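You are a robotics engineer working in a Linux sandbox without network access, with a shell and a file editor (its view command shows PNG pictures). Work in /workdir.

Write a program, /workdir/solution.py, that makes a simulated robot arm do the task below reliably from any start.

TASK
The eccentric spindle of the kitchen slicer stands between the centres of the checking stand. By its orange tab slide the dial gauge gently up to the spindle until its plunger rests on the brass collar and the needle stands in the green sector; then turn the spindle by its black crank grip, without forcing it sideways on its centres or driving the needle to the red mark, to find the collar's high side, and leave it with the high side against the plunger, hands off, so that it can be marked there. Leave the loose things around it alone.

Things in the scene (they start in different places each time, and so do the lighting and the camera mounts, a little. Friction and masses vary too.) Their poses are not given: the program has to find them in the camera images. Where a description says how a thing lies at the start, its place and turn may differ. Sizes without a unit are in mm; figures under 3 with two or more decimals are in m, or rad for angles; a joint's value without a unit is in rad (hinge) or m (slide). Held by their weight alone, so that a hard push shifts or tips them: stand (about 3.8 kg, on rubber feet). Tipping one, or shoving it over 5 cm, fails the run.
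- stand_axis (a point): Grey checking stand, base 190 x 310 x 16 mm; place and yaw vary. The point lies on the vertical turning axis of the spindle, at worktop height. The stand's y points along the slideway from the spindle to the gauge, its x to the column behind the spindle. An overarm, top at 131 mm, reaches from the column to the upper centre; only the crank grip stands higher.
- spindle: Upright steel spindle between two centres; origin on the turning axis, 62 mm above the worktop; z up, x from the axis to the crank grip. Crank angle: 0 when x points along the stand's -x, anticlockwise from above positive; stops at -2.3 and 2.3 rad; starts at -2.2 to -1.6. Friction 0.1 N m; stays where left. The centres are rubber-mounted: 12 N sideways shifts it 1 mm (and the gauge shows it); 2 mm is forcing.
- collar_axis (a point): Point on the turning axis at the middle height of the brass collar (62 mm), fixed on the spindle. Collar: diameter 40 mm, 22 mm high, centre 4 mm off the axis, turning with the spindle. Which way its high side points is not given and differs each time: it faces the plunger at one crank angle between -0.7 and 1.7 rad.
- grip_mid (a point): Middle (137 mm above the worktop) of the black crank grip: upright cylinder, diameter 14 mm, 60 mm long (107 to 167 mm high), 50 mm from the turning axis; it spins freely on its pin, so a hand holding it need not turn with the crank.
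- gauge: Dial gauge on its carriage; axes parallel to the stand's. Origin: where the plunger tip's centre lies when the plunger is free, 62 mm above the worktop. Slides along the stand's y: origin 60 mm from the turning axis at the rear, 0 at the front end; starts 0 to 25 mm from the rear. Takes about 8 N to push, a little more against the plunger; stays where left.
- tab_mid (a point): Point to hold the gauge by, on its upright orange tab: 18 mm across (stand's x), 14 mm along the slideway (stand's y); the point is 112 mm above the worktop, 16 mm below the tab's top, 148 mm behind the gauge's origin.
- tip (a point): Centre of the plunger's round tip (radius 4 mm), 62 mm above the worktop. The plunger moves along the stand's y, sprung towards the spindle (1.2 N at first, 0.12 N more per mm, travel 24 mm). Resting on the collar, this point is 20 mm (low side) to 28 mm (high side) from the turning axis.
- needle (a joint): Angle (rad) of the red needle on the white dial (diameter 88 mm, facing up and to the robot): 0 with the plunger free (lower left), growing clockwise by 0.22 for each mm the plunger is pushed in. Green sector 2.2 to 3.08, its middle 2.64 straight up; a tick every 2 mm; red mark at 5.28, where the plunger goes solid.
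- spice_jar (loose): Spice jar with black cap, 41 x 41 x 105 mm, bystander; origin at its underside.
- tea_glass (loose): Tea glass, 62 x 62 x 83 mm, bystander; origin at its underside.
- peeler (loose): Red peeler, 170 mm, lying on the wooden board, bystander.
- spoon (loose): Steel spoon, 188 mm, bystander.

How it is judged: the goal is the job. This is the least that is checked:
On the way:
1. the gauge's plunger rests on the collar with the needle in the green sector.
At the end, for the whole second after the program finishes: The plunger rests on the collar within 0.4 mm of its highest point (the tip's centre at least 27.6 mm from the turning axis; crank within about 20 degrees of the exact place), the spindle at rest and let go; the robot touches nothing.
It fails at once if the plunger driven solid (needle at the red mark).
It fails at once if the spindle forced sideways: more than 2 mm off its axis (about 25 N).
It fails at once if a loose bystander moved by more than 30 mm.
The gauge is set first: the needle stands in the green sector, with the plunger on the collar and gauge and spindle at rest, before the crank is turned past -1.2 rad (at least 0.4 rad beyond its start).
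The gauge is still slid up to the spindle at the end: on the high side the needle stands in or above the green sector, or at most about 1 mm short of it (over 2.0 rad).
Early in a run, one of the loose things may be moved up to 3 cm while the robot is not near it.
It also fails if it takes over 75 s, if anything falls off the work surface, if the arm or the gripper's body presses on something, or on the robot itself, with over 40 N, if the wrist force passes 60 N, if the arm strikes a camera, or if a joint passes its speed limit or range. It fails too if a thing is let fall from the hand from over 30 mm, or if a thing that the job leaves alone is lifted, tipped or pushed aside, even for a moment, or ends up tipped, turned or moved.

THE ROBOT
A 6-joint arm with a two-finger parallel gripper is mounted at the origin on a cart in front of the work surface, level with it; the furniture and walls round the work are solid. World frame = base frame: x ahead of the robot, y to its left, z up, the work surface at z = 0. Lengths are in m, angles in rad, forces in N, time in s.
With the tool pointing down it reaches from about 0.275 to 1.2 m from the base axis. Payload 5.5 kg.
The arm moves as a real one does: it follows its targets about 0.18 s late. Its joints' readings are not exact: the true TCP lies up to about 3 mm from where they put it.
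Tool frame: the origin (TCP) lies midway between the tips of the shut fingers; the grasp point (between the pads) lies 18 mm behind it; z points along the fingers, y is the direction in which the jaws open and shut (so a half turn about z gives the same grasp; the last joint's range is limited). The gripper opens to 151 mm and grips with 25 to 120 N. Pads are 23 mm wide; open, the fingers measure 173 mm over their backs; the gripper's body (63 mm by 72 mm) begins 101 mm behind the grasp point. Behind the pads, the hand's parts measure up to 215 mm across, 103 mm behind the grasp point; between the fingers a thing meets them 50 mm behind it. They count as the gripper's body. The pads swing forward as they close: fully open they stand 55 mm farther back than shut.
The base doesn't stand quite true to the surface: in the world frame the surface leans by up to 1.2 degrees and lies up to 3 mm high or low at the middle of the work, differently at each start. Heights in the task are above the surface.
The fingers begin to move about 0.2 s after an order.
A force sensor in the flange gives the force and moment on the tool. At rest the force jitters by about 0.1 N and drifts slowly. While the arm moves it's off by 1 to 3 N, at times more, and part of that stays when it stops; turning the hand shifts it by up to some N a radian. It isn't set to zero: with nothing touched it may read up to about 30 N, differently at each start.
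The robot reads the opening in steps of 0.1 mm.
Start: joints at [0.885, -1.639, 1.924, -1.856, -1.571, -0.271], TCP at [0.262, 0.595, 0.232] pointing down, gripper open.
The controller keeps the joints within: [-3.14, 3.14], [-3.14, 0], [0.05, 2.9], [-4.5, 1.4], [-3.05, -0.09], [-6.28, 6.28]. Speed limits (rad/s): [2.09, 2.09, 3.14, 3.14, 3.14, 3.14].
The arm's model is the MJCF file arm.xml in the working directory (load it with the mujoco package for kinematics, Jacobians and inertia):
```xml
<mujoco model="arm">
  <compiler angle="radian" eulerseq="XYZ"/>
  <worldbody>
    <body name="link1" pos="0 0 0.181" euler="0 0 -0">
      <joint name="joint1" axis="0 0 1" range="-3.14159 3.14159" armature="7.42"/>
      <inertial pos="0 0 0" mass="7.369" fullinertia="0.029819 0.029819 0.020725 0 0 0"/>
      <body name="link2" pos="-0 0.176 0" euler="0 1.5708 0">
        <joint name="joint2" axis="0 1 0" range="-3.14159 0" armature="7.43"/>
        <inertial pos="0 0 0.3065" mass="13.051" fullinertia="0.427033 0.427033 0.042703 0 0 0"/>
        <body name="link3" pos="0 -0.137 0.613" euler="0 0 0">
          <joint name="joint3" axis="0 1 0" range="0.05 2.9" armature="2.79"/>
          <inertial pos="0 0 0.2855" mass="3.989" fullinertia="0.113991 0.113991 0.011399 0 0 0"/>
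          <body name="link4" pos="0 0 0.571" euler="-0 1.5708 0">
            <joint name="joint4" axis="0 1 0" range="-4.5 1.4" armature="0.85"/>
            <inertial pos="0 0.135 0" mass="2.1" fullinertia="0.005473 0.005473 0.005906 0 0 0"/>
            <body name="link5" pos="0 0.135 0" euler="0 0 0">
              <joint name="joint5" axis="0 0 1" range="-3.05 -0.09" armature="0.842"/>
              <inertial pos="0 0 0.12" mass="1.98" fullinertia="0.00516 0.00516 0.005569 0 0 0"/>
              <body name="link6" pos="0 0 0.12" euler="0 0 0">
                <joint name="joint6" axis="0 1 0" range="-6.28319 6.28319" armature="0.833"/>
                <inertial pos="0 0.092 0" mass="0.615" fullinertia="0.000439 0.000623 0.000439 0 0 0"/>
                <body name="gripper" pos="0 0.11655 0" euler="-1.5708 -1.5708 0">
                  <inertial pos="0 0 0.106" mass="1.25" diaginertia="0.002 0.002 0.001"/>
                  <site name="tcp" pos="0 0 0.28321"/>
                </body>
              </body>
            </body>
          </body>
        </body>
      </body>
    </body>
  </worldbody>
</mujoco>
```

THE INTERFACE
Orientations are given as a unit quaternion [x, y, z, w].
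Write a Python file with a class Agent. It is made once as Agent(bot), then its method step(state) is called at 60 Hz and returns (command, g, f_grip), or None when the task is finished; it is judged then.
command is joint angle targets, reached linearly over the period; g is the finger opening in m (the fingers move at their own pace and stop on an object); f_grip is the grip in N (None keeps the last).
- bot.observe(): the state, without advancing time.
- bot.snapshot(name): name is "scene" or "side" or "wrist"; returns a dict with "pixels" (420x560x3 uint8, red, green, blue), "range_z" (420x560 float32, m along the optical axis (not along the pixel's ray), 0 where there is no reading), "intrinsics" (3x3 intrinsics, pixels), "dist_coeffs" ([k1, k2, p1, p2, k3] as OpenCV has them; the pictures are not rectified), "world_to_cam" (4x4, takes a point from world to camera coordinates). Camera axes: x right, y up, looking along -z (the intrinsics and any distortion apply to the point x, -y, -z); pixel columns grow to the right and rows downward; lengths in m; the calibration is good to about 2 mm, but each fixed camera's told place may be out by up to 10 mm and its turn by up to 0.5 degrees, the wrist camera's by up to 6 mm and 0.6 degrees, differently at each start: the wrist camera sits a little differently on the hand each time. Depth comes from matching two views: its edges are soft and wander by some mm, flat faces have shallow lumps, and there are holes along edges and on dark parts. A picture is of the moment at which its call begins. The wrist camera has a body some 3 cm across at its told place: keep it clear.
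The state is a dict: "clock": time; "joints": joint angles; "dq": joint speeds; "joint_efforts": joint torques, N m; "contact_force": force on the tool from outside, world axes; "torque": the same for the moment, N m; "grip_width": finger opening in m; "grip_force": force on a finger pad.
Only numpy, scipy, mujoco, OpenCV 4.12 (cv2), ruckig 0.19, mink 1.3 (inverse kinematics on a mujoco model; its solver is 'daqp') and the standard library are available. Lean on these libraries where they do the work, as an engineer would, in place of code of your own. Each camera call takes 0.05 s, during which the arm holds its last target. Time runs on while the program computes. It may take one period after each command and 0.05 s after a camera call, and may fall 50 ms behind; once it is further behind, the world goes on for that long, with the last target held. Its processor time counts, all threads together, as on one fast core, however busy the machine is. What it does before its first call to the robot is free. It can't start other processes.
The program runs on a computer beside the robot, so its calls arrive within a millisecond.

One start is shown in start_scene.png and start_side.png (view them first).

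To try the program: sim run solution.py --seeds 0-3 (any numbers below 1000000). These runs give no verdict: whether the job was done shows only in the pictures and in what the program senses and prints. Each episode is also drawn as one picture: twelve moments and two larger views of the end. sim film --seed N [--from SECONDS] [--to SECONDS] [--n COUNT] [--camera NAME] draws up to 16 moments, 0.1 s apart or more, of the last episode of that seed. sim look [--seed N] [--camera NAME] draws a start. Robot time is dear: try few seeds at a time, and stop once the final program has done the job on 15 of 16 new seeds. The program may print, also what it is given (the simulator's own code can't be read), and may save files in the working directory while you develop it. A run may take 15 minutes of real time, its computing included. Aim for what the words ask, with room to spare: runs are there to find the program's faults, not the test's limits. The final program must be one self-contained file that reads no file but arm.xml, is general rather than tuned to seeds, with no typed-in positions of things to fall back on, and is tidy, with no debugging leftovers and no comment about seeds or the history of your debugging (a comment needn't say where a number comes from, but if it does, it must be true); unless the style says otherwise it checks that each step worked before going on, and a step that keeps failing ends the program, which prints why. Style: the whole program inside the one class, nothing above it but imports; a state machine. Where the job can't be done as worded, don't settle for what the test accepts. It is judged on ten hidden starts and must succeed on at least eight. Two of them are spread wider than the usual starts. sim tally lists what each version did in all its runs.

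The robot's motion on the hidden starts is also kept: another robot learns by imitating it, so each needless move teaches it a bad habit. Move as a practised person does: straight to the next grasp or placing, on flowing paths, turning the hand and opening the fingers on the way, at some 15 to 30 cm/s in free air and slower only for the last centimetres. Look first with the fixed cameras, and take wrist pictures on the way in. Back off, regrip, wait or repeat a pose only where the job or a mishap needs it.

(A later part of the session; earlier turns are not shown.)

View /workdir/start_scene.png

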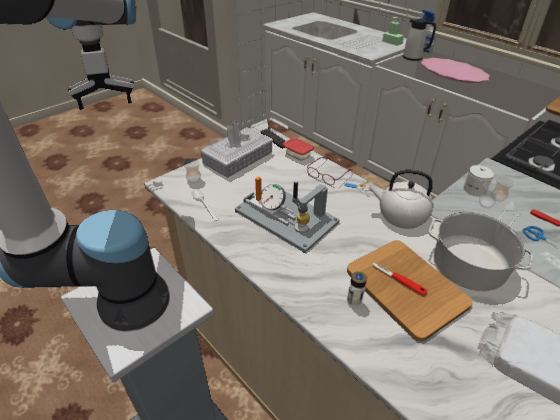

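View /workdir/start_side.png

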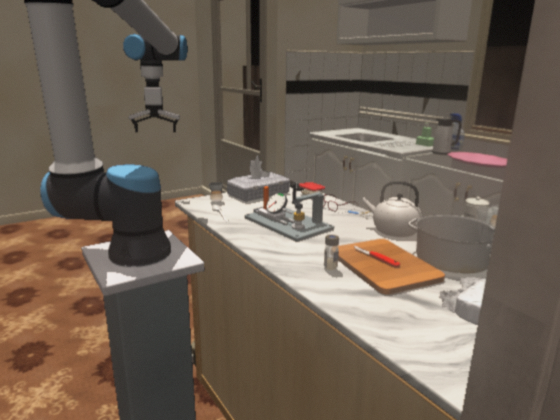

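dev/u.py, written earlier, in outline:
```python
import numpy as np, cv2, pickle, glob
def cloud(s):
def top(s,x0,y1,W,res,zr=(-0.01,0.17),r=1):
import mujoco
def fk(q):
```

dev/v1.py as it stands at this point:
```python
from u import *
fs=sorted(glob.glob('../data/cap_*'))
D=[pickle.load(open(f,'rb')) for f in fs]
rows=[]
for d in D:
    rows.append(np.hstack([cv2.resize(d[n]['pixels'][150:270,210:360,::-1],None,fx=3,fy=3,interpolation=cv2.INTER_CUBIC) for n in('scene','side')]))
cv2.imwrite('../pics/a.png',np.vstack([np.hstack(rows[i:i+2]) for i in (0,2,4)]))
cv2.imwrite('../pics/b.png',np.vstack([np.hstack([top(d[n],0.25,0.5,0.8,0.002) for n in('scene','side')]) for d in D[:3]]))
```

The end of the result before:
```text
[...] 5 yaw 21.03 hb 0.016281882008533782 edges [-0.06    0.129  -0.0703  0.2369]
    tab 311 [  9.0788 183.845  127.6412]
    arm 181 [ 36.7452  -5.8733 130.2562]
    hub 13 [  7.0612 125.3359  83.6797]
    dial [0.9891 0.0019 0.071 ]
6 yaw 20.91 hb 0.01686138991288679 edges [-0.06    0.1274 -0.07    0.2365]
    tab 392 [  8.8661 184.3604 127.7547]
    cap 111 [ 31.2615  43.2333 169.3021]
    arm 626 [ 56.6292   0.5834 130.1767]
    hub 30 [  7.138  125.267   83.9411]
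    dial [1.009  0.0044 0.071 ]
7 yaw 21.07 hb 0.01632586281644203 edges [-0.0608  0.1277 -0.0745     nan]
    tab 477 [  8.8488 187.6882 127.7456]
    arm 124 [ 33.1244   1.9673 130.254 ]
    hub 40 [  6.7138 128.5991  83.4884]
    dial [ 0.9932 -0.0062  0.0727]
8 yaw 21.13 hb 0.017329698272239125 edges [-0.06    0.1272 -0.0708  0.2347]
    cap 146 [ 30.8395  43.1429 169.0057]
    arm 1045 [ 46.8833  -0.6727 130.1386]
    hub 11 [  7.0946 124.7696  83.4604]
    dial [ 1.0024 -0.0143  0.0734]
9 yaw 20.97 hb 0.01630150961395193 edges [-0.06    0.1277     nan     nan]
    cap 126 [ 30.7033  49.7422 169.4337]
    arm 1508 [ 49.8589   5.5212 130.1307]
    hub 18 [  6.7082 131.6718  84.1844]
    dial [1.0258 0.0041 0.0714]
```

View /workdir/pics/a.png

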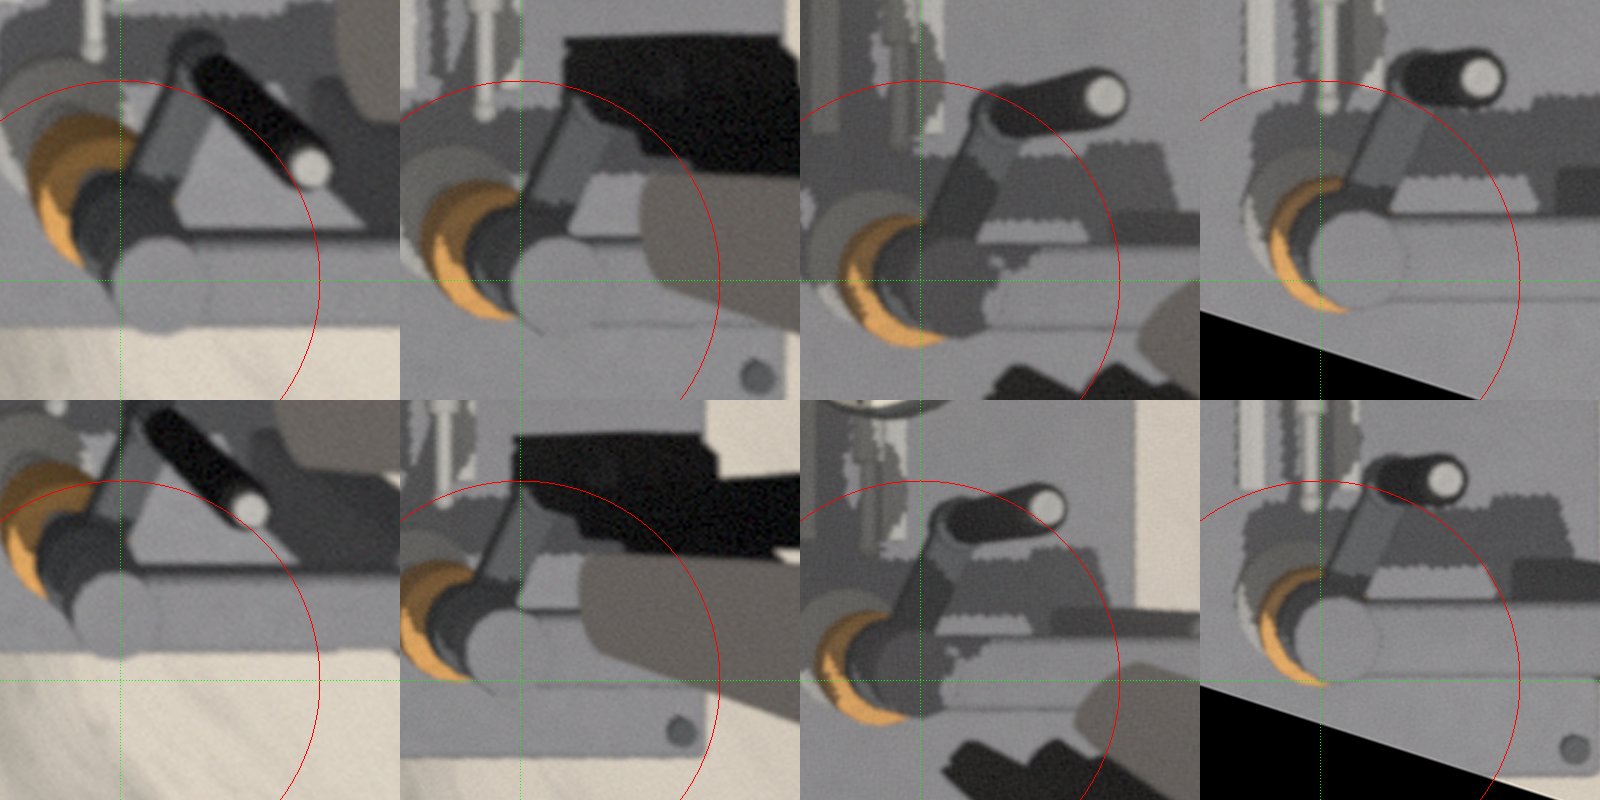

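```bash
cd /workdir; cat > solution.py <<'E'
import cv2
import mink
import mujoco
import numpy as np
import ruckig
from scipy.spatial.transform import Rotation


class Agent:
    """Sets the dial gauge on the spindle's collar, then cranks the high side to the plunger.

    States, in their usual order:
        locate, approach_tab, lower_to_tab, grip_tab, slide, leave_tab,
        approach_crank, lower_to_crank, grip_crank, turn, leave_crank, withdraw, done.
    A step that goes wrong passes through back_off and is tried again.

    A hand pose is [x, y, z, yaw, tilt_x, tilt_y]: the TCP, the heading of the camera's side of
    the hand, and the lean that squares the hand to the worktop. Places on the stand are in the
    stand's frame, whose origin lies on the turning axis at worktop height. Units: m, rad, N, s.
    """

    PERIOD = 1 / 60
    MAX_TRIES = 3
    TIME_LIMIT = 70.0

    # The stand. Its base's edges are given where the depth pictures show them.
    BASE_TOP = 0.0163
    BASE_FRONT_X = -0.0693
    BASE_ENDS_Y = (-0.069, 0.239)
    OVERARM_TOP = 0.131
    COLLAR_RADIUS = 0.020
    ECCENTRICITY = 0.004
    CENTRE_STIFFNESS = 12e3
    CRANK_RADIUS = 0.050
    CRANK_CAP_TOP = 0.1695
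    GRIP_DIAMETER = 0.014
    HIGH_SIDE_RANGE = (-0.9, 1.9)       # crank angles searched, with a margin

    # The gauge.
    TIP_RADIUS = 0.004
    TAB_TOP = 0.128
    TAB_THICKNESS = 0.014
    TAB_BEHIND_ORIGIN = 0.148
    DIAL_AHEAD_OF_TAB = 0.060
    DIAL_HEIGHT = 0.082
    DIAL_NORMAL = np.array([-1.0, 0.0, 1.0]) / np.sqrt(2)
    DIAL_UP = np.array([1.0, 0.0, 1.0]) / np.sqrt(2)
    NEEDLE_PER_M = 220.0
    GREEN_MIDDLE = 2.64
    GREEN_HALF_WIDTH = 0.44
    RED_MARK = 5.28

    # The hand.
    PAD_HALF_WIDTH = 0.0115
    OPENING = 0.038
    GRIP_FORCE = 25.0
    TAB_YAW = np.pi                     # jaws along the slideway, camera facing the dial
    CRANK_YAW = np.radians(135)         # keeps the dial in view over the crank's whole swing
    TAB_HOLD = np.array([0.003, -0.001, 0.111])   # off centre, so the finger hides less dial
    CRANK_HOLD_HEIGHT = 0.143           # fingertips pass over the overarm
    SURVEY_HEIGHT = 0.215
    CLEAR_HEIGHT = 0.190

    # Motion and touch.
    SLIDE_SPEED = 0.045
    SLIDE_SPEED_NEAR = 0.013
    TURN_SPEED = 0.9
    READING_INTERVAL = 0.28
    YIELD_SIDEWAYS = 2.5e-4             # m/s for each N
    YIELD_VERTICAL = 1.0e-4
    BUMP_FORCE = 15.0
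    SLIDE_FORCE_LIMIT = 24.0
    TURN_FORCE_LIMIT = 16.0

    def __init__(self, bot):
        self.bot = bot
        model = mujoco.MjModel.from_xml_path("arm.xml")
        self.measured_arm = mink.Configuration(model)
        self.commanded_arm = mink.Configuration(model)
        self.tcp_task = mink.FrameTask("tcp", "site", position_cost=1.0, orientation_cost=1.0)
        self.joint_limits = [mink.ConfigurationLimit(model)]
        self.ray_tables = {}

        self.pose = None                # commanded hand pose
        self.goal = None                # where the running strokes will leave it
        self.strokes = []
        self.feed_planner = ruckig.Ruckig(1)
        self.feed = ruckig.InputParameter(1)
        self.opening = self.OPENING

        self.free_air_forces = []       # (time, tool rotation, reading) with nothing touched
        self.bias_world = np.zeros(3)
        self.bias_tool = np.zeros(3)
        self.force = np.zeros(3)

        self.camera_shift = np.zeros(3)
        self.stand = None               # 4x4, stand to world
        self.tab_y = None
        self.crank_angle = None
        self.readings = []              # (crank angle, plunger travel)
        self.high_side = None

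        self.tries = {}
        self.resume = None
        self.now = 0.0
        self.enter("locate")

    # ------------------------------------------------------------------ state machine

    def step(self, state):
        self.sense(state)
        if self.now > self.TIME_LIMIT and self.state not in ("back_off", "done"):
            self.give_up("out of time in " + self.state)
        first, self.fresh = self.fresh, False
        getattr(self, "state_" + self.state)(first)
        if self.state == "done":
            return None
        self.advance_strokes()
        return self.joint_targets(), self.opening, self.GRIP_FORCE

    def enter(self, name):
        self.state, self.fresh, self.entered = name, True, self.now

    def retry(self, name, reason):
        """Lets go, lifts clear and takes up state `name` again, unless it keeps failing."""
        self.tries[name] = self.tries.get(name, 0) + 1
        if self.tries[name] >= self.MAX_TRIES:
            self.give_up(reason)
            return
        print(f"trying again: {reason}")
        self.resume = name
        self.enter("back_off")

    def give_up(self, reason):
        print(f"FAILED: {reason}")
        self.resume = "done"
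        self.enter("back_off")

    def state_locate(self, first):
        for camera in ("scene", "side"):
            self.stand = self.find_stand(self.take_picture(camera))
            if self.stand is not None:
                self.enter("approach_tab")
                return
        self.retry("locate", "the fixed cameras do not show the stand")

    def state_approach_tab(self, first):
        """Flies in above the tab and surveys the stand with the wrist camera on the way."""
        if first:
            self.move_to(self.hand_pose([0, self.tab_y, self.SURVEY_HEIGHT], self.TAB_YAW))
        self.note_free_air()
        if self.time_to_goal() > 0.3 or abs(self.width - self.OPENING) > 0.002:
            return
        picture = self.take_picture("wrist")
        if not self.calibrate_camera(picture):
            self.retry("approach_tab", "the wrist camera does not show the finger pads")
        elif not (self.survey_stand(picture) and self.find_tab(picture)):
            self.retry("approach_tab", "the wrist camera does not show the base and the tab")
        else:
            self.enter("lower_to_tab")

    def state_lower_to_tab(self, first):
        if first:
            hold = self.hand_pose(self.TAB_HOLD + [0, self.tab_y, 0], self.TAB_YAW)
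            self.move_level(hold)
            self.move_to(hold, speed=0.16, acceleration=0.35)
            self.zero_force()
        if abs(self.force[2]) > self.BUMP_FORCE:
            self.retry("approach_tab", "the fingers met something above the tab")
        elif not self.strokes:
            self.enter("grip_tab")

    def state_grip_tab(self, first):
        if not self.close_fingers():
            return
        if abs(self.width - self.TAB_THICKNESS) < 0.003:
            self.enter("slide")
        else:
            self.retry("approach_tab", "the fingers did not close on the tab")

    def state_slide(self, first):
        """Slides the gauge in. Each needle reading tells where the plunger met the collar."""
        nearest_tip = self.tip_distance(np.pi)
        farthest_tip = self.tip_distance(0.0)
        wanted_travel = self.GREEN_MIDDLE / self.NEEDLE_PER_M
        self.tab_y = self.to_stand(self.tcp)[1]
        origin = self.tab_y - self.TAB_BEHIND_ORIGIN
        if first:
            self.start_feed(origin, acceleration=0.12, jerk=1.0)
            self.feed.target_position = [nearest_tip - wanted_travel - 0.002]
            self.contacts = []
        near = self.feed.current_position[0] < farthest_tip + 0.008
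        moved = self.advance_feed(self.SLIDE_SPEED_NEAR if near else self.SLIDE_SPEED)
        self.shift_hand(self.stand[:3, 1] * moved)
        self.yield_along(self.stand[:3, 0])
        if np.linalg.norm(self.force) > self.SLIDE_FORCE_LIMIT:
            self.retry("approach_tab", "the gauge is too hard to slide")
            return

        stopped = self.feed_stopped()
        if origin > farthest_tip + 0.001 or not (stopped or self.reading_due()):
            return
        needle = self.read_needle(self.take_picture("wrist"))
        if needle is not None and needle > 0.25:
            self.contacts.append(origin + needle / self.NEEDLE_PER_M)
        if not self.contacts:
            if stopped:
                self.retry("approach_tab", "the needle was not seen to move")
            return
        excess = origin - (np.median(self.contacts) - wanted_travel)
        if stopped and abs(excess) < 0.0008:
            self.enter("leave_tab")
        elif stopped:
            self.aim_feed(self.feed.current_position[0] - excess)
        else:
            self.aim_feed(origin - excess, forward_only=True)

    def state_leave_tab(self, first):
        """Lets go and rises; one picture checks the gauge's setting and finds the crank."""
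        if not self.open_and_rise(first, self.CLEAR_HEIGHT, self.TAB_TOP + 0.006):
            return
        picture = self.take_picture("wrist")
        needle = self.read_needle(picture)
        if needle is None or abs(needle - self.GREEN_MIDDLE) > 0.8 * self.GREEN_HALF_WIDTH:
            self.retry("approach_tab", "the needle does not stand well inside the green sector")
        elif not (self.survey_stand(picture) and self.find_crank(picture)):
            self.give_up("the wrist camera does not show the crank")
        else:
            print(f"gauge set: needle at {needle:.2f} rad")
            self.readings = [(self.crank_angle, needle / self.NEEDLE_PER_M)]
            self.enter("approach_crank")

    def state_approach_crank(self, first):
        if first:
            self.move_level(self.crank_pose())
        self.note_free_air()
        if self.time_to_goal() < 0.25:
            self.enter("lower_to_crank")

    def state_lower_to_crank(self, first):
        """Comes down over the grip, centring on it once it shows between the fingers."""
        if first:
            self.move_to(self.crank_pose(), speed=0.10, acceleration=0.25)
            self.zero_force()
            self.centred = False
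        if abs(self.force[2]) > self.BUMP_FORCE:
            self.retry("approach_crank", "the fingers met something above the crank")
        elif not self.centred and np.linalg.norm((self.tcp - self.goal[:3])[:2]) < 0.003:
            picture = self.take_picture("wrist")
            self.centred = self.survey_stand(picture) and self.find_crank(picture)
            if self.centred:
                self.move_level(self.crank_pose())
            else:
                self.retry("approach_crank", "the crank grip does not show between the fingers")
        elif self.centred and not self.strokes:
            self.enter("grip_crank")

    def state_grip_crank(self, first):
        if not self.close_fingers():
            return
        if abs(self.width - self.GRIP_DIAMETER) < 0.003:
            self.enter("turn")
        else:
            self.retry("approach_crank", "the fingers did not close on the crank grip")

    def state_turn(self, first):
        """Turns the crank, yielding to sideways force, until the needle's rise tops out."""
        if first:
            self.start_feed(self.crank_angle, acceleration=2.0, jerk=12.0)
            self.fit_high_side()
            self.aim_feed(self.high_side)
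        before = self.feed.current_position[0]
        load = np.linalg.norm(self.force)
        turned = self.advance_feed(self.TURN_SPEED * np.interp(load, [7.0, 12.0], [1.0, 0.2]))
        outward = self.crank_direction(before + turned)
        yaw_to_go = self.stand_yaw() + self.CRANK_YAW - self.pose[3]
        self.shift_hand(self.CRANK_RADIUS * (outward - self.crank_direction(before)),
                        np.clip(yaw_to_go, -0.25 * abs(turned), 0.25 * abs(turned)))
        self.yield_along(outward)
        arm = (self.tcp - self.pose[:3] + self.CRANK_RADIUS * outward) @ self.stand[:3, :3]
        self.crank_angle = np.arctan2(-arm[1], -arm[0])
        if load > self.TURN_FORCE_LIMIT:
            self.retry("approach_crank", "the crank pushes back too hard")
            return

        stopped = self.feed_stopped()
        if not (stopped or self.reading_due()):
            return
        angle = self.crank_angle
        spindle_shift = -self.force @ self.stand[:3, 1] / self.CENTRE_STIFFNESS
        needle = self.read_needle(self.take_picture("wrist"))
        if needle is not None:
            if needle > self.RED_MARK - 0.4:
                self.give_up("the needle is nearing the red mark")
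                return
            self.readings.append((angle, needle / self.NEEDLE_PER_M - spindle_shift))
        if abs(angle - self.readings[-1][0]) > 1.0:
            self.give_up("the needle cannot be read while turning")
        elif self.fit_high_side() > 0.0005:
            self.give_up("the needle does not follow the collar")
        elif stopped and abs(angle - self.high_side) < 0.1:
            self.enter("leave_crank")
        else:
            self.aim_feed(self.high_side, forward_only=not stopped)

    def state_leave_crank(self, first):
        """Lets go and rises; one picture checks that the needle has stayed at its peak."""
        if not self.open_and_rise(first, self.CLEAR_HEIGHT + 0.02, self.CRANK_HOLD_HEIGHT + 0.003):
            return
        needle = self.read_needle(self.take_picture("wrist"))
        if needle is None or needle / self.NEEDLE_PER_M < self.peak_travel - 0.0003:
            self.retry("approach_crank", "the needle is not seen at its peak after letting go")
        else:
            print(f"high side at crank angle {self.high_side:.2f} rad, crank left at "
                  f"{self.crank_angle:.2f} rad, needle at {needle:.2f} rad")
            self.enter("withdraw")

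    def state_withdraw(self, first):
        if not self.strokes and np.linalg.norm(self.tcp - self.goal[:3]) < 0.002:
            self.enter("done")

    def state_back_off(self, first):
        if first:
            self.strokes, self.goal = [], self.pose.copy()
        if self.stand is None:
            self.enter(self.resume)
        elif self.open_and_rise(first, self.CLEAR_HEIGHT, self.CLEAR_HEIGHT - 0.005):
            self.enter(self.resume)

    # ------------------------------------------------------------------ shared steps

    def close_fingers(self):
        """Closes on what is between the pads; True once they have come to rest."""
        elapsed = self.now - self.entered
        self.opening = max(0.0, 0.020 - 0.05 * elapsed)
        if elapsed < 0.27:              # the fingers cannot have touched yet
            self.note_free_air()
            self.zero_force()
            return False
        self.yield_along(self.tool_rotation[:, 1])
        return self.pad_force > 0.6 * self.GRIP_FORCE or elapsed > 1.5

    def open_and_rise(self, first, height, ready_height):
        """Opens the fingers, then lifts to `height`; True once the TCP is above `ready_height`."""
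        if first:
            self.opening = self.OPENING
            self.rising = False
        if not self.rising and self.now - self.entered > 0.15:
            self.rising = True
            lift = max(0.0, height - self.to_stand(self.goal[:3])[2])
            self.move_to(self.goal + np.r_[lift * self.stand[:3, 2], 0, 0, 0])
        return self.rising and self.to_stand(self.tcp)[2] > ready_height

    def reading_due(self):
        return self.now - self.last_picture > self.READING_INTERVAL

    # ------------------------------------------------------------------ stand geometry

    def to_stand(self, points):
        return (points - self.stand[:3, 3]) @ self.stand[:3, :3]

    def stand_yaw(self):
        return np.arctan2(self.stand[1, 0], self.stand[0, 0])

    def hand_pose(self, place, yaw):
        """The hand pose for a place and a yaw given in the stand's frame."""
        tilt = np.cross([0, 0, 1], self.stand[:3, 2])
        return np.r_[self.stand[:3] @ np.r_[place, 1], self.stand_yaw() + yaw, tilt[:2]]

    def crank_direction(self, angle):
        return self.stand[:3, :2] @ [-np.cos(angle), -np.sin(angle)]

    def crank_pose(self):
        """The hold on the grip. The jaws close roughly along the crank's circle, so that an
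        off-centre grasp turns the crank a little instead of forcing the spindle."""
        skew = (self.CRANK_YAW - self.crank_angle + np.pi / 2) % np.pi - np.pi / 2
        yaw = self.CRANK_YAW - skew + np.clip(skew, -0.7, 0.7)
        place = -self.CRANK_RADIUS * np.array([np.cos(self.crank_angle), np.sin(self.crank_angle)])
        return self.hand_pose([*place, self.CRANK_HOLD_HEIGHT], yaw)

    def tip_distance(self, angle_from_high_side):
        """From the turning axis to the centre of the plunger's tip resting on the collar."""
        across = self.ECCENTRICITY * np.sin(angle_from_high_side)
        along = self.ECCENTRICITY * np.cos(angle_from_high_side)
        return along + np.sqrt((self.COLLAR_RADIUS + self.TIP_RADIUS) ** 2 - across ** 2)

    def fit_high_side(self):
        """Fits the collar's profile to the readings; returns the rms misfit.

        The gauge's surveyed place counts as one more, weak, measurement: it tells which part of
        the profile the first few readings lie on."""
        angles, travels = np.array(self.readings).T
        candidates = np.arange(*self.HIGH_SIDE_RANGE, 0.005)
        origins = self.tip_distance(angles - candidates[:, None]) - travels
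        origin, misfit = origins.mean(axis=1), origins.std(axis=1)
        surveyed = self.tab_y - self.TAB_BEHIND_ORIGIN
        best = np.argmin(len(angles) * (misfit / 0.0001) ** 2 + ((origin - surveyed) / 0.001) ** 2)
        self.high_side = candidates[best]
        self.peak_travel = self.tip_distance(0.0) - origin[best]
        return misfit[best]

    # ------------------------------------------------------------------ senses and touch

    def sense(self, state):
        self.now = state["clock"]
        self.width, self.pad_force = state["grip_width"], state["grip_force"]
        self.measured_arm.update(np.array(state["joints"]))
        tool = self.measured_arm.get_transform_frame_to_world("tcp", "site").as_matrix()
        self.tcp, self.tool_rotation = tool[:3, 3], tool[:3, :3]
        self.raw_force = np.array(state["contact_force"])
        touch = self.raw_force - self.bias_world - self.tool_rotation @ self.bias_tool
        self.force += 0.4 * (touch - self.force)
        if self.pose is None:
            self.commanded_arm.update(np.array(state["joints"]))
            self.pose = np.r_[self.tcp, np.arctan2(tool[1, 0], tool[0, 0]), 0, 0]
            self.goal = self.pose.copy()
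            self.commanded_at = self.now
        self.interval = np.clip(self.now - self.commanded_at, self.PERIOD, 0.1)
        self.commanded_at = self.now

    def note_free_air(self):
        self.free_air_forces.append((self.now, self.tool_rotation, self.raw_force))

    def zero_force(self):
        """The sensor's offset has a part that turns with the hand, fitted to all free-air
        readings, and a fixed part, taken from the latest ones."""
        times, rotations, forces = map(np.array, zip(*self.free_air_forces))
        turning = (rotations - rotations.mean(axis=0))[:, :2, :2].reshape(-1, 2)
        change = (forces - forces.mean(axis=0))[:, :2].ravel()
        self.bias_tool[:2] = np.linalg.solve(turning.T @ turning + np.eye(2), turning.T @ change)
        latest = times > times[-1] - 0.15
        self.bias_world = (forces[latest] - rotations[latest] @ self.bias_tool).mean(axis=0)
        self.force = np.zeros(3)

    def yield_along(self, direction):
        """Gives way to the force along `direction` and along the vertical."""
        up = self.stand[:3, 2]
        velocity = (self.YIELD_SIDEWAYS * (self.force @ direction) * direction
                    + self.YIELD_VERTICAL * (self.force @ up) * up)
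        self.shift_hand(velocity * self.interval)

    # ------------------------------------------------------------------ motion

    def move_to(self, goal, speed=0.28, acceleration=0.6):
        """Adds a straight stroke to those still running; overlapping strokes round the path."""
        change = goal - self.goal
        length = max(np.linalg.norm(change[:3]), 0.17 * np.linalg.norm(change[3:]), 1e-6)
        request = ruckig.InputParameter(1)
        request.target_position = [length]
        request.max_velocity, request.max_acceleration = [speed], [acceleration]
        request.max_jerk = [5 * acceleration]
        profile = ruckig.Trajectory(1)
        ruckig.Ruckig(1).calculate(request, profile)
        self.strokes.append((self.now, profile, change, length))
        self.goal = goal.copy()

    def move_level(self, goal):
        """Like move_to, but leaves the height to other strokes."""
        self.move_to(np.r_[goal[:2], self.goal[2], goal[3:]])

    def time_to_goal(self):
        return max((start + profile.duration - self.now for start, profile, _, _ in self.strokes),
                   default=0.0)

    def advance_strokes(self):
        due = self.now + self.PERIOD
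        self.strokes = [s for s in self.strokes if due < s[0] + s[1].duration]
        self.pose = self.goal.copy()
        for start, profile, change, length in self.strokes:
            self.pose -= change * (1 - profile.at_time(due - start)[0][0] / length)

    def shift_hand(self, displacement, yaw=0.0):
        change = np.r_[displacement, yaw, 0, 0]
        self.pose, self.goal = self.pose + change, self.goal + change

    def start_feed(self, position, acceleration, jerk):
        """The feed is the one coordinate along which the held thing can move."""
        self.feed.current_position = self.feed.target_position = [position]
        self.feed.current_velocity = self.feed.current_acceleration = [0.0]
        self.feed.max_acceleration, self.feed.max_jerk = [acceleration], [jerk]
        self.feed_moved_at = self.now

    def aim_feed(self, target, forward_only=False):
        """With `forward_only`, a feed that is already braking for its target is left alone."""
        position, velocity = self.feed.current_position[0], self.feed.current_velocity[0]
        braking = abs(self.feed.target_position[0] - position) <= 0.25 * abs(velocity)
        if forward_only and braking:
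            return
        if forward_only and (target - position) * velocity < 0.25 * velocity ** 2:
            target = position + 0.25 * velocity
        self.feed.target_position = [target]
        self.feed_moved_at = self.now

    def advance_feed(self, speed):
        """Moves the feed on towards its target and returns by how much."""
        before = self.feed.current_position[0]
        self.feed.max_velocity = [speed]
        profile = ruckig.Trajectory(1)
        self.feed_planner.calculate(self.feed, profile)
        (self.feed.current_position, self.feed.current_velocity,
         self.feed.current_acceleration) = profile.at_time(min(self.interval, profile.duration))
        if profile.duration > self.interval:
            self.feed_moved_at = self.now
        return self.feed.current_position[0] - before

    def feed_stopped(self):
        return self.now - self.feed_moved_at > 0.22     # the arm has had time to catch up

    def joint_targets(self):
        rotation = (Rotation.from_rotvec([*self.pose[4:], 0])
                    * Rotation.from_euler("xz", [np.pi, self.pose[3]]))
        self.tcp_task.set_target(mink.SE3.from_rotation_and_translation(
            mink.SO3.from_matrix(rotation.as_matrix()), self.pose[:3]))
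        for _ in range(2):
            velocity = mink.solve_ik(self.commanded_arm, [self.tcp_task], self.PERIOD, "daqp",
                                     damping=1e-9, limits=self.joint_limits)
            self.commanded_arm.integrate_inplace(velocity, self.PERIOD)
        return self.commanded_arm.q

    # ------------------------------------------------------------------ vision

    def take_picture(self, camera):
        """A snapshot as flat per-pixel arrays, its rays and eye point in the world frame."""
        shot = self.bot.snapshot(camera)
        self.last_picture = self.now
        shape = shot["range_z"].shape
        if camera not in self.ray_tables:
            grid = np.indices(shape, np.float32)[::-1].reshape(2, -1).T.reshape(-1, 1, 2)
            xy = cv2.undistortPoints(grid, shot["intrinsics"], np.array(shot["dist_coeffs"]))[:, 0]
            self.ray_tables[camera] = np.c_[xy[:, 0], -xy[:, 1], -np.ones(len(xy), np.float32)]
        to_world = np.linalg.inv(shot["world_to_cam"])
        shift = self.tool_rotation @ self.camera_shift if camera == "wrist" else 0.0
        depth = shot["range_z"].ravel()
        return {"shape": shape,
                "rgb": shot["pixels"].reshape(-1, 3),
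                "hsv": cv2.cvtColor(shot["pixels"], cv2.COLOR_RGB2HSV).reshape(-1, 3),
                "depth": np.where(depth > 0, depth, np.float32(np.nan)),
                "rays": self.ray_tables[camera] @ to_world[:3, :3].T.astype(np.float32),
                "eye": to_world[:3, 3] + shift}

    @staticmethod
    def points(picture, pixels):
        return picture["eye"] + picture["rays"][pixels] * picture["depth"][pixels, None]

    @staticmethod
    def heights(picture, origin, normal):
        slope = picture["rays"] @ normal.astype(np.float32)
        return slope * picture["depth"] + np.float32((picture["eye"] - origin) @ normal)

    @staticmethod
    def on_plane(picture, pixels, origin, normal):
        """Where the pixels' rays meet a plane."""
        rays = picture["rays"][pixels]
        return picture["eye"] + rays * ((origin - picture["eye"]) @ normal / (rays @ normal))[:, None]

    @staticmethod
    def blobs(picture, mask, least):
        """The pixel indices of each connected patch of at least `least` pixels."""
        _, labels, stats, _ = cv2.connectedComponentsWithStats(
            mask.reshape(picture["shape"]).astype(np.uint8))
        pixels = np.flatnonzero(mask)
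        labels = labels.ravel()[pixels]
        return [pixels[labels == i] for i in np.flatnonzero(stats[1:, cv2.CC_STAT_AREA] >= least) + 1]

    @staticmethod
    def coloured(picture, lowest_hue, highest_hue):
        hue, saturation, value = picture["hsv"].T
        return (hue >= lowest_hue) & (hue <= highest_hue) & (saturation > 85) & (value > 35)

    @staticmethod
    def frame(origin, normal, yaw):
        result = np.eye(4)
        tilt = Rotation.from_rotvec(np.cross([0, 0, 1], normal))
        result[:3, :3] = (tilt * Rotation.from_euler("z", yaw)).as_matrix()
        result[:3, 3] = origin
        return result

    def fit_worktop(self, picture):
        """The worktop as (a point on it, its normal), or None."""
        cloud = self.points(picture, np.arange(0, len(picture["depth"]), 23))
        cloud = cloud[(np.abs(cloud[:, 2]) < 0.04) & (np.linalg.norm(cloud[:, :2], axis=1) < 1.2)]
        if self.stand is not None:
            x, y, _ = self.to_stand(cloud).T
            cloud = cloud[(np.abs(x - 0.025) > 0.12) | (np.abs(y - 0.085) > 0.18)]
        if len(cloud) < 200:
            return None
        design = np.c_[cloud[:, :2], np.ones(len(cloud))]
        plane = np.array([0, 0, np.median(cloud[:, 2])])
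        for tolerance in (0.012, 0.008, 0.005, 0.004, 0.003, 0.002):
            near = np.abs(design @ plane - cloud[:, 2]) < tolerance
            plane = np.linalg.lstsq(design[near], cloud[near, 2], rcond=None)[0]
        normal = np.r_[-plane[:2], 1]
        return np.array([0, 0, plane[2]]), normal / np.linalg.norm(normal)

    def find_stand(self, picture):
        """Rough frame of the stand from a fixed camera: the pair of an orange and a brass patch
        that has the dial's face and the overarm where they belong. Also sets tab_y."""
        worktop = self.fit_worktop(picture)
        if worktop is None:
            return None
        height = self.heights(picture, *worktop)
        raised = (height > 0.04) & (height < 0.145)
        cloud = np.c_[self.points(picture, raised)[:, :2], height[raised]]

        def centres(lowest_hue, highest_hue, radius):
            for patch in self.blobs(picture, raised & self.coloured(picture, lowest_hue, highest_hue), 10):
                face = np.median(self.points(picture, patch), axis=0)[:2]
                away = face - picture["eye"][:2]
                yield face + radius * away / np.linalg.norm(away)

        best, best_score = None, 0
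        collars = list(centres(16, 28, 0.012))
        for tab in centres(6, 15, 0.0):
            for collar in collars:
                span = np.linalg.norm(tab - collar)
                if not 0.14 < span < 0.24:
                    continue
                yaw = np.arctan2(collar[0] - tab[0], tab[1] - collar[1])
                stand = self.frame([*collar, 0], [0, 0, 1], yaw)
                local = (cloud - stand[:3, 3]) @ stand[:3, :3]
                from_hub = local - [0, span - self.DIAL_AHEAD_OF_TAB, self.DIAL_HEIGHT]
                dial = np.sum((np.abs(from_hub @ self.DIAL_NORMAL) < 0.012)
                              & (np.linalg.norm(from_hub, axis=1) < 0.04))
                overarm = np.sum(np.all(np.abs(local - [0.05, 0, self.OVERARM_TOP])
                                        < [0.05, 0.025, 0.02], axis=1))
                if dial > 60 and overarm > 15 and dial * overarm > best_score:
                    best, best_score, self.tab_y = stand, dial * overarm, span
        return best

    def calibrate_camera(self, picture):
        """Corrects the wrist camera's told place so that the pads appear where they are."""
        close = np.flatnonzero(picture["depth"] < 0.26)
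        x, y, z = ((self.points(picture, close) - self.tcp) @ self.tool_rotation).T
        pads = (z > -0.034) & (z < -0.014) & (np.abs(x) < 0.025) & (np.abs(y) < self.width / 2 + 0.02)
        if min(np.sum(pads & (y < 0)), np.sum(pads & (y > 0))) < 50:
            return False
        left, right = np.percentile(y[pads & (y < 0)], 90), np.percentile(y[pads & (y > 0)], 10)
        face = np.median(x[pads & (x > np.percentile(x[pads], 90) - 0.003)])
        if abs(right - left - self.width) > 0.004:
            return False
        error = np.array([face - self.PAD_HALF_WIDTH, (left + right) / 2, 0])
        self.camera_shift = self.camera_shift - error
        picture["eye"] = picture["eye"] - self.tool_rotation @ error
        return True

    def survey_stand(self, picture):
        """Refines the stand's frame from the worktop and the edges of the base."""
        worktop = self.fit_worktop(picture)
        if worktop is None:
            return False
        level, normal = worktop
        height = self.heights(picture, level, normal)
        flat = (np.abs(height - self.BASE_TOP) < 0.003).reshape(picture["shape"]).astype(np.uint8)
        flat = cv2.dilate(cv2.erode(flat, np.ones((4, 4))), np.ones((15, 15))).ravel() > 0
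        rim = flat & (np.abs(height - self.BASE_TOP / 2) < 0.003)
        rim = self.on_plane(picture, rim, level + self.BASE_TOP * normal, normal)
        origin = self.stand[:3, 3] - normal * ((self.stand[:3, 3] - level) @ normal)
        guess = self.frame(origin, normal, self.stand_yaw())

        x, y, _ = ((rim - origin) @ guess[:3, :3]).T
        front = (np.abs(x - self.BASE_FRONT_X) < 0.045) & (y > -0.05) & (y < 0.22)
        x, y = x[front], y[front]
        lines = (self.densest(x - slope * y) for slope in np.arange(-0.2, 0.2, 0.01))
        line = max(lines, key=np.sum)
        if line.sum() < 60 or np.ptp(y[line]) < 0.08:
            return False
        slope, offset = np.polyfit(y[line], x[line], 1)
        slope, offset = np.polyfit(*np.array([y, x])[:, np.abs(x - slope * y - offset) < 0.002], 1)
        stand = self.frame(origin + guess[:3, 0] * (offset - self.BASE_FRONT_X), normal,
                           self.stand_yaw() - np.arctan(slope))

        x, y, _ = ((rim - stand[:3, 3]) @ stand[:3, :3]).T
        beside_slideway = (np.abs(x) > 0.028) & (x > -0.062) & (x < 0.112)
        misses = np.concatenate([y[beside_slideway] - end for end in self.BASE_ENDS_Y])
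        misses = misses[np.abs(misses) < 0.045]
        misses = misses[self.densest(misses)]
        if len(misses) >= 15:
            stand[:3, 3] += stand[:3, 1] * np.median(misses)
        self.stand = stand
        return True

    @staticmethod
    def densest(values, width=0.003):
        """Marks the values in the most crowded interval of the given width."""
        if len(values) == 0:
            return np.zeros(0, bool)
        ordered = np.sort(values)
        start = ordered[np.argmax(np.searchsorted(ordered, ordered + width) - np.arange(len(ordered)))]
        return (values >= start) & (values <= start + width)

    def find_tab(self, picture):
        """Sets tab_y from the tab's orange top."""
        height = self.heights(picture, self.stand[:3, 3], self.stand[:3, 2])
        top = self.coloured(picture, 5, 20) & (np.abs(height - self.TAB_TOP) < 0.003)
        for patch in sorted(self.blobs(picture, top, 40), key=len, reverse=True):
            x, y, _ = self.to_stand(self.points(picture, patch).mean(axis=0))
            if abs(x) < 0.005 and -0.005 < y - self.TAB_BEHIND_ORIGIN < 0.065:
                self.tab_y = y
                return True
        return False

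    def find_crank(self, picture):
        """Sets crank_angle from the pale cap of the pin on top of the black grip."""
        origin, up = self.stand[:3, 3], self.stand[:3, 2]
        pixels = np.flatnonzero(np.abs(self.heights(picture, origin, up) - self.CRANK_CAP_TOP) < 0.008)
        local = self.to_stand(self.points(picture, pixels))
        pixels = pixels[np.abs(np.hypot(local[:, 0], local[:, 1]) - self.CRANK_RADIUS) < 0.01]
        if len(pixels) < 30:
            return False
        value = picture["hsv"][pixels, 2]
        pale = np.zeros(len(picture["depth"]), bool)
        pale[pixels[value > 0.6 * np.sort(value)[-20]]] = True
        for patch in sorted(self.blobs(picture, pale, 25), key=len, reverse=True):
            cap = self.to_stand(self.on_plane(picture, patch, origin + self.CRANK_CAP_TOP * up, up))
            x, y, _ = cap.mean(axis=0)
            if abs(np.hypot(x, y) - self.CRANK_RADIUS) < 0.004 and cap.std(axis=0).max() < 0.004:
                self.crank_angle = np.arctan2(-y, -x)
                self.stand[:3, 3] += self.crank_direction(self.crank_angle) * (
                    np.hypot(x, y) - self.CRANK_RADIUS)
                return True
        return False

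    def read_needle(self, picture):
        """The needle's angle from the direction of the red streak on the dial, or None."""
        red, green, blue = picture["rgb"].T.astype(np.int16)
        redness = red - green - 2 * np.maximum(green - blue, 0)
        pixels = np.flatnonzero((redness > 15) & (redness > 0.2 * red))
        axes = self.stand[:3, :3]
        hub = self.stand[:3] @ [0, self.tab_y - self.DIAL_AHEAD_OF_TAB, self.DIAL_HEIGHT, 1]
        on_dial = (self.on_plane(picture, pixels, hub, axes @ self.DIAL_NORMAL) - hub) @ axes
        face = np.c_[on_dial @ self.DIAL_UP, -on_dial[:, 1]]        # up, right
        radius = np.linalg.norm(face, axis=1)
        bearing = self.GREEN_MIDDLE + np.arctan2(face[:, 1], face[:, 0])
        keep = radius < np.where(np.abs(bearing - self.RED_MARK) < 0.4, 0.02, 0.036)
        if keep.sum() < 25:
            return None
        face, weights = face[keep], redness[pixels[keep]]
        variances, directions = np.linalg.eigh(np.cov(face.T, aweights=weights))
        along = face @ directions[:, 1]
        if variances[0] > 0.0016 ** 2 or np.abs(along).max() < 0.016:
            return None
        up, right = directions[:, 1] * np.sign(along[np.argmax(np.abs(along))])
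        return self.GREEN_MIDDLE + np.arctan2(right, up)
E
cat > dev/rec.py <<'E'
import sys, pickle, time, numpy as np
sys.path.insert(0,'/workdir')
import solution
class Bot:
    def __init__(s,b,a): s.b=b; s.a=a
    def snapshot(s,n):
        r=s.b.snapshot(n); s.a.pics.append(dict(cam=n,shot=r,state=s.a.state,st=s.a.st,stand=None if s.a.stand is None else s.a.stand.copy(),tab_y=s.a.tab_y,shift=s.a.camera_shift.copy())); return r
class Agent(solution.Agent):
    def __init__(s,bot):
        s.pics=[];s.log=[];s.ev=[];super().__init__(Bot(bot,s))
    def enter(s,n):
        super().enter(n); s.ev.append(f'{n}@{s.now:.2f}')
    def read_needle(s,p):
        r=super().read_needle(p); s.pics[-1]['needle']=r; return r
    def step(s,st):
        s.st=st;t=time.process_time()
        try: r=super().step(st)
        except Exception:
            import traceback; traceback.print_exc(file=sys.stdout); r=None
        s.log.append(dict(st=st,state=s.state,pose=s.pose.copy(),tcp=s.tcp.copy(),F=s.force.copy(),cpu=time.process_time()-t,th=s.crank_angle,hs=s.high_side,stand=None if s.stand is None else s.stand.copy()))
        if r is None:
            print(' '.join(s.ev))
            for n in ('grip_tab','slide','leave_tab','grip_crank','turn','leave_crank'):
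                F=np.array([l['F']@l['stand'][:3,:3] for l in s.log if l['state']==n])
                if len(F): print(' ',n,abs(F).max(0).round(1),end='')
            print('\n shift',(s.camera_shift*1e3).round(1),'b',s.bias_tool.round(1),'maxcpu',round(max(l['cpu'] for l in s.log[1:]),3),'stand',s.stand[:3,3].round(3),np.degrees(s.stand_yaw()).round(1))
            if s.readings: print(' th0',round(s.readings[0][0],2),'misfit mm',round(s.fit_high_side()*1e3,3),'peak',round(s.peak_travel*220,3))
            f=f'/workdir/data/run_{time.time_ns()}.pkl';print(f)
            pickle.dump(dict(pics=s.pics,log=s.log,readings=s.readings),open(f,'wb'))
        return r
E
cat > dev/t1.py <<'E'
from u import *
import sys,os,time; os.chdir('/workdir'); sys.path.insert(0,'.')
from solution import Agent
class B:
    def snapshot(s,n): return s.p
b=B()
for f in sorted(glob.glob('data/cap_*')):
    d=pickle.load(open(f,'rb'))
    for n in('scene','side'):
        a=Agent(b);a.sense(d['st']);b.p=d[n];t=time.time();S=a.find_stand(a.take_picture(n));a.stand=S
        print(n,None if S is None else (S[:2,3],np.degrees(a.stand_yaw()).round(1),round(a.tab_y,3)),round(time.time()-t,3))
pics,log,col,yaw=pickle.load(open(sorted(glob.glob('data/ex_*'))[-1],'rb'))
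a=Agent(b);a.sense(pics[0][2]);b.p=pics[0][1];a.stand=a.find_stand(a.take_picture('scene'))
for n,s,st in pics[1:]:
    a.sense(st);b.p=s;t=time.time();p=a.take_picture('wrist')
    c=a.calibrate_camera(p);sv=a.survey_stand(p);tb=a.find_tab(p);o=a.stand[:3,3].copy();cr=a.find_crank(p)
    print(c,a.camera_shift*1e3,sv,o,np.degrees(a.stand_yaw()).round(2),tb,round(a.tab_y,4),cr,a.crank_angle,(a.stand[:2,3]-o[:2])*1e3,a.read_needle(p),round(time.time()-t,3))
E
cd dev; python t1.py
```

```text
scene (array([ 0.5029, -0.0924]), np.float64(22.8), np.float64(0.189)) 0.07
side (array([ 0.5045, -0.1059]), np.float64(20.4), np.float64(0.199)) 0.053
scene (array([ 0.571 , -0.0241]), np.float64(9.9), np.float64(0.204)) 0.041
side (array([ 0.571, -0.024]), np.float64(8.3), np.float64(0.203)) 0.035
scene (array([ 0.529 , -0.1521]), np.float64(-23.3), np.float64(0.197)) 0.042
side (array([ 0.5344, -0.1537]), np.float64(-25.3), np.float64(0.214)) 0.036
scene (array([ 0.5885, -0.0151]), np.float64(18.5), np.float64(0.19)) 0.038
side (array([ 0.5904, -0.0083]), np.float64(17.8), np.float64(0.196)) 0.035
scene (array([ 0.4674, -0.0336]), np.float64(-15.5), np.float64(0.197)) 0.037
side (array([ 0.4561, -0.0349]), np.float64(-16.5), np.float64(0.198)) 0.038
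scene (array([ 0.5257, -0.0722]), np.float64(-1.3), np.float64(0.19)) 0.05
side (array([ 0.5295, -0.0768]), np.float64(-2.8), np.float64(0.197)) 0.038
True [1.8952 5.2224 0.    ] True [ 0.5172 -0.1062  0.0025] 21.08 True 0.1864 True -2.0364948238928706 [-0.0238 -0.2431] -0.005059213446486854 0.05
True [1.897  5.2726 0.    ] True [ 0.5169 -0.1058  0.0027] 20.82 True 0.1871 True -2.0349451469912903 [-0.0002 -0.0018] -0.009230065621908867 0.021
True [2.0879 5.1776 0.    ] True [ 0.517  -0.106   0.0026] 20.96 True 0.1922 False -2.0349451469912903 [0. 0.] -0.005542715683047206 0.017
True [1.7139 5.2561 0.    ] True [ 0.5172 -0.1058  0.0026] 20.97 False 0.1922 False -2.0349451469912903 [0. 0.] -0.005967853376378063 0.016
True [1.9172 5.1858 0.    ] True [ 0.5169 -0.1067  0.0016] 21.0 True 0.1855 False -2.0349451469912903 [0. 0.] 0.0006871107241792629 0.016
True [1.8106 5.1839 0.    ] True [ 0.5168 -0.1073  0.0017] 20.92 True 0.1865 True -2.026698823285569 [0.0284 0.3128] -0.004902359894682462 0.017
True [2.2767 5.254  0.    ] True [ 0.5168 -0.107   0.0015] 21.09 True 0.187 False -2.026698823285569 [0. 0.] -0.008447903731926942 0.016
True [1.7369 5.0738 0.    ] True [ 0.5169 -0.1084  0.0009] 20.99 False 0.187 True -2.0101471622443405 [0.0659 0.9016] -0.006033663103344189 0.016
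True [1.9513 5.2351 0.    ] True [ 0.5172 -0.105   0.0017] 21.0 False 0.187 True -2.022460685598515 [-0.0213 -0.2497] -0.007748199841722148 0.019
```

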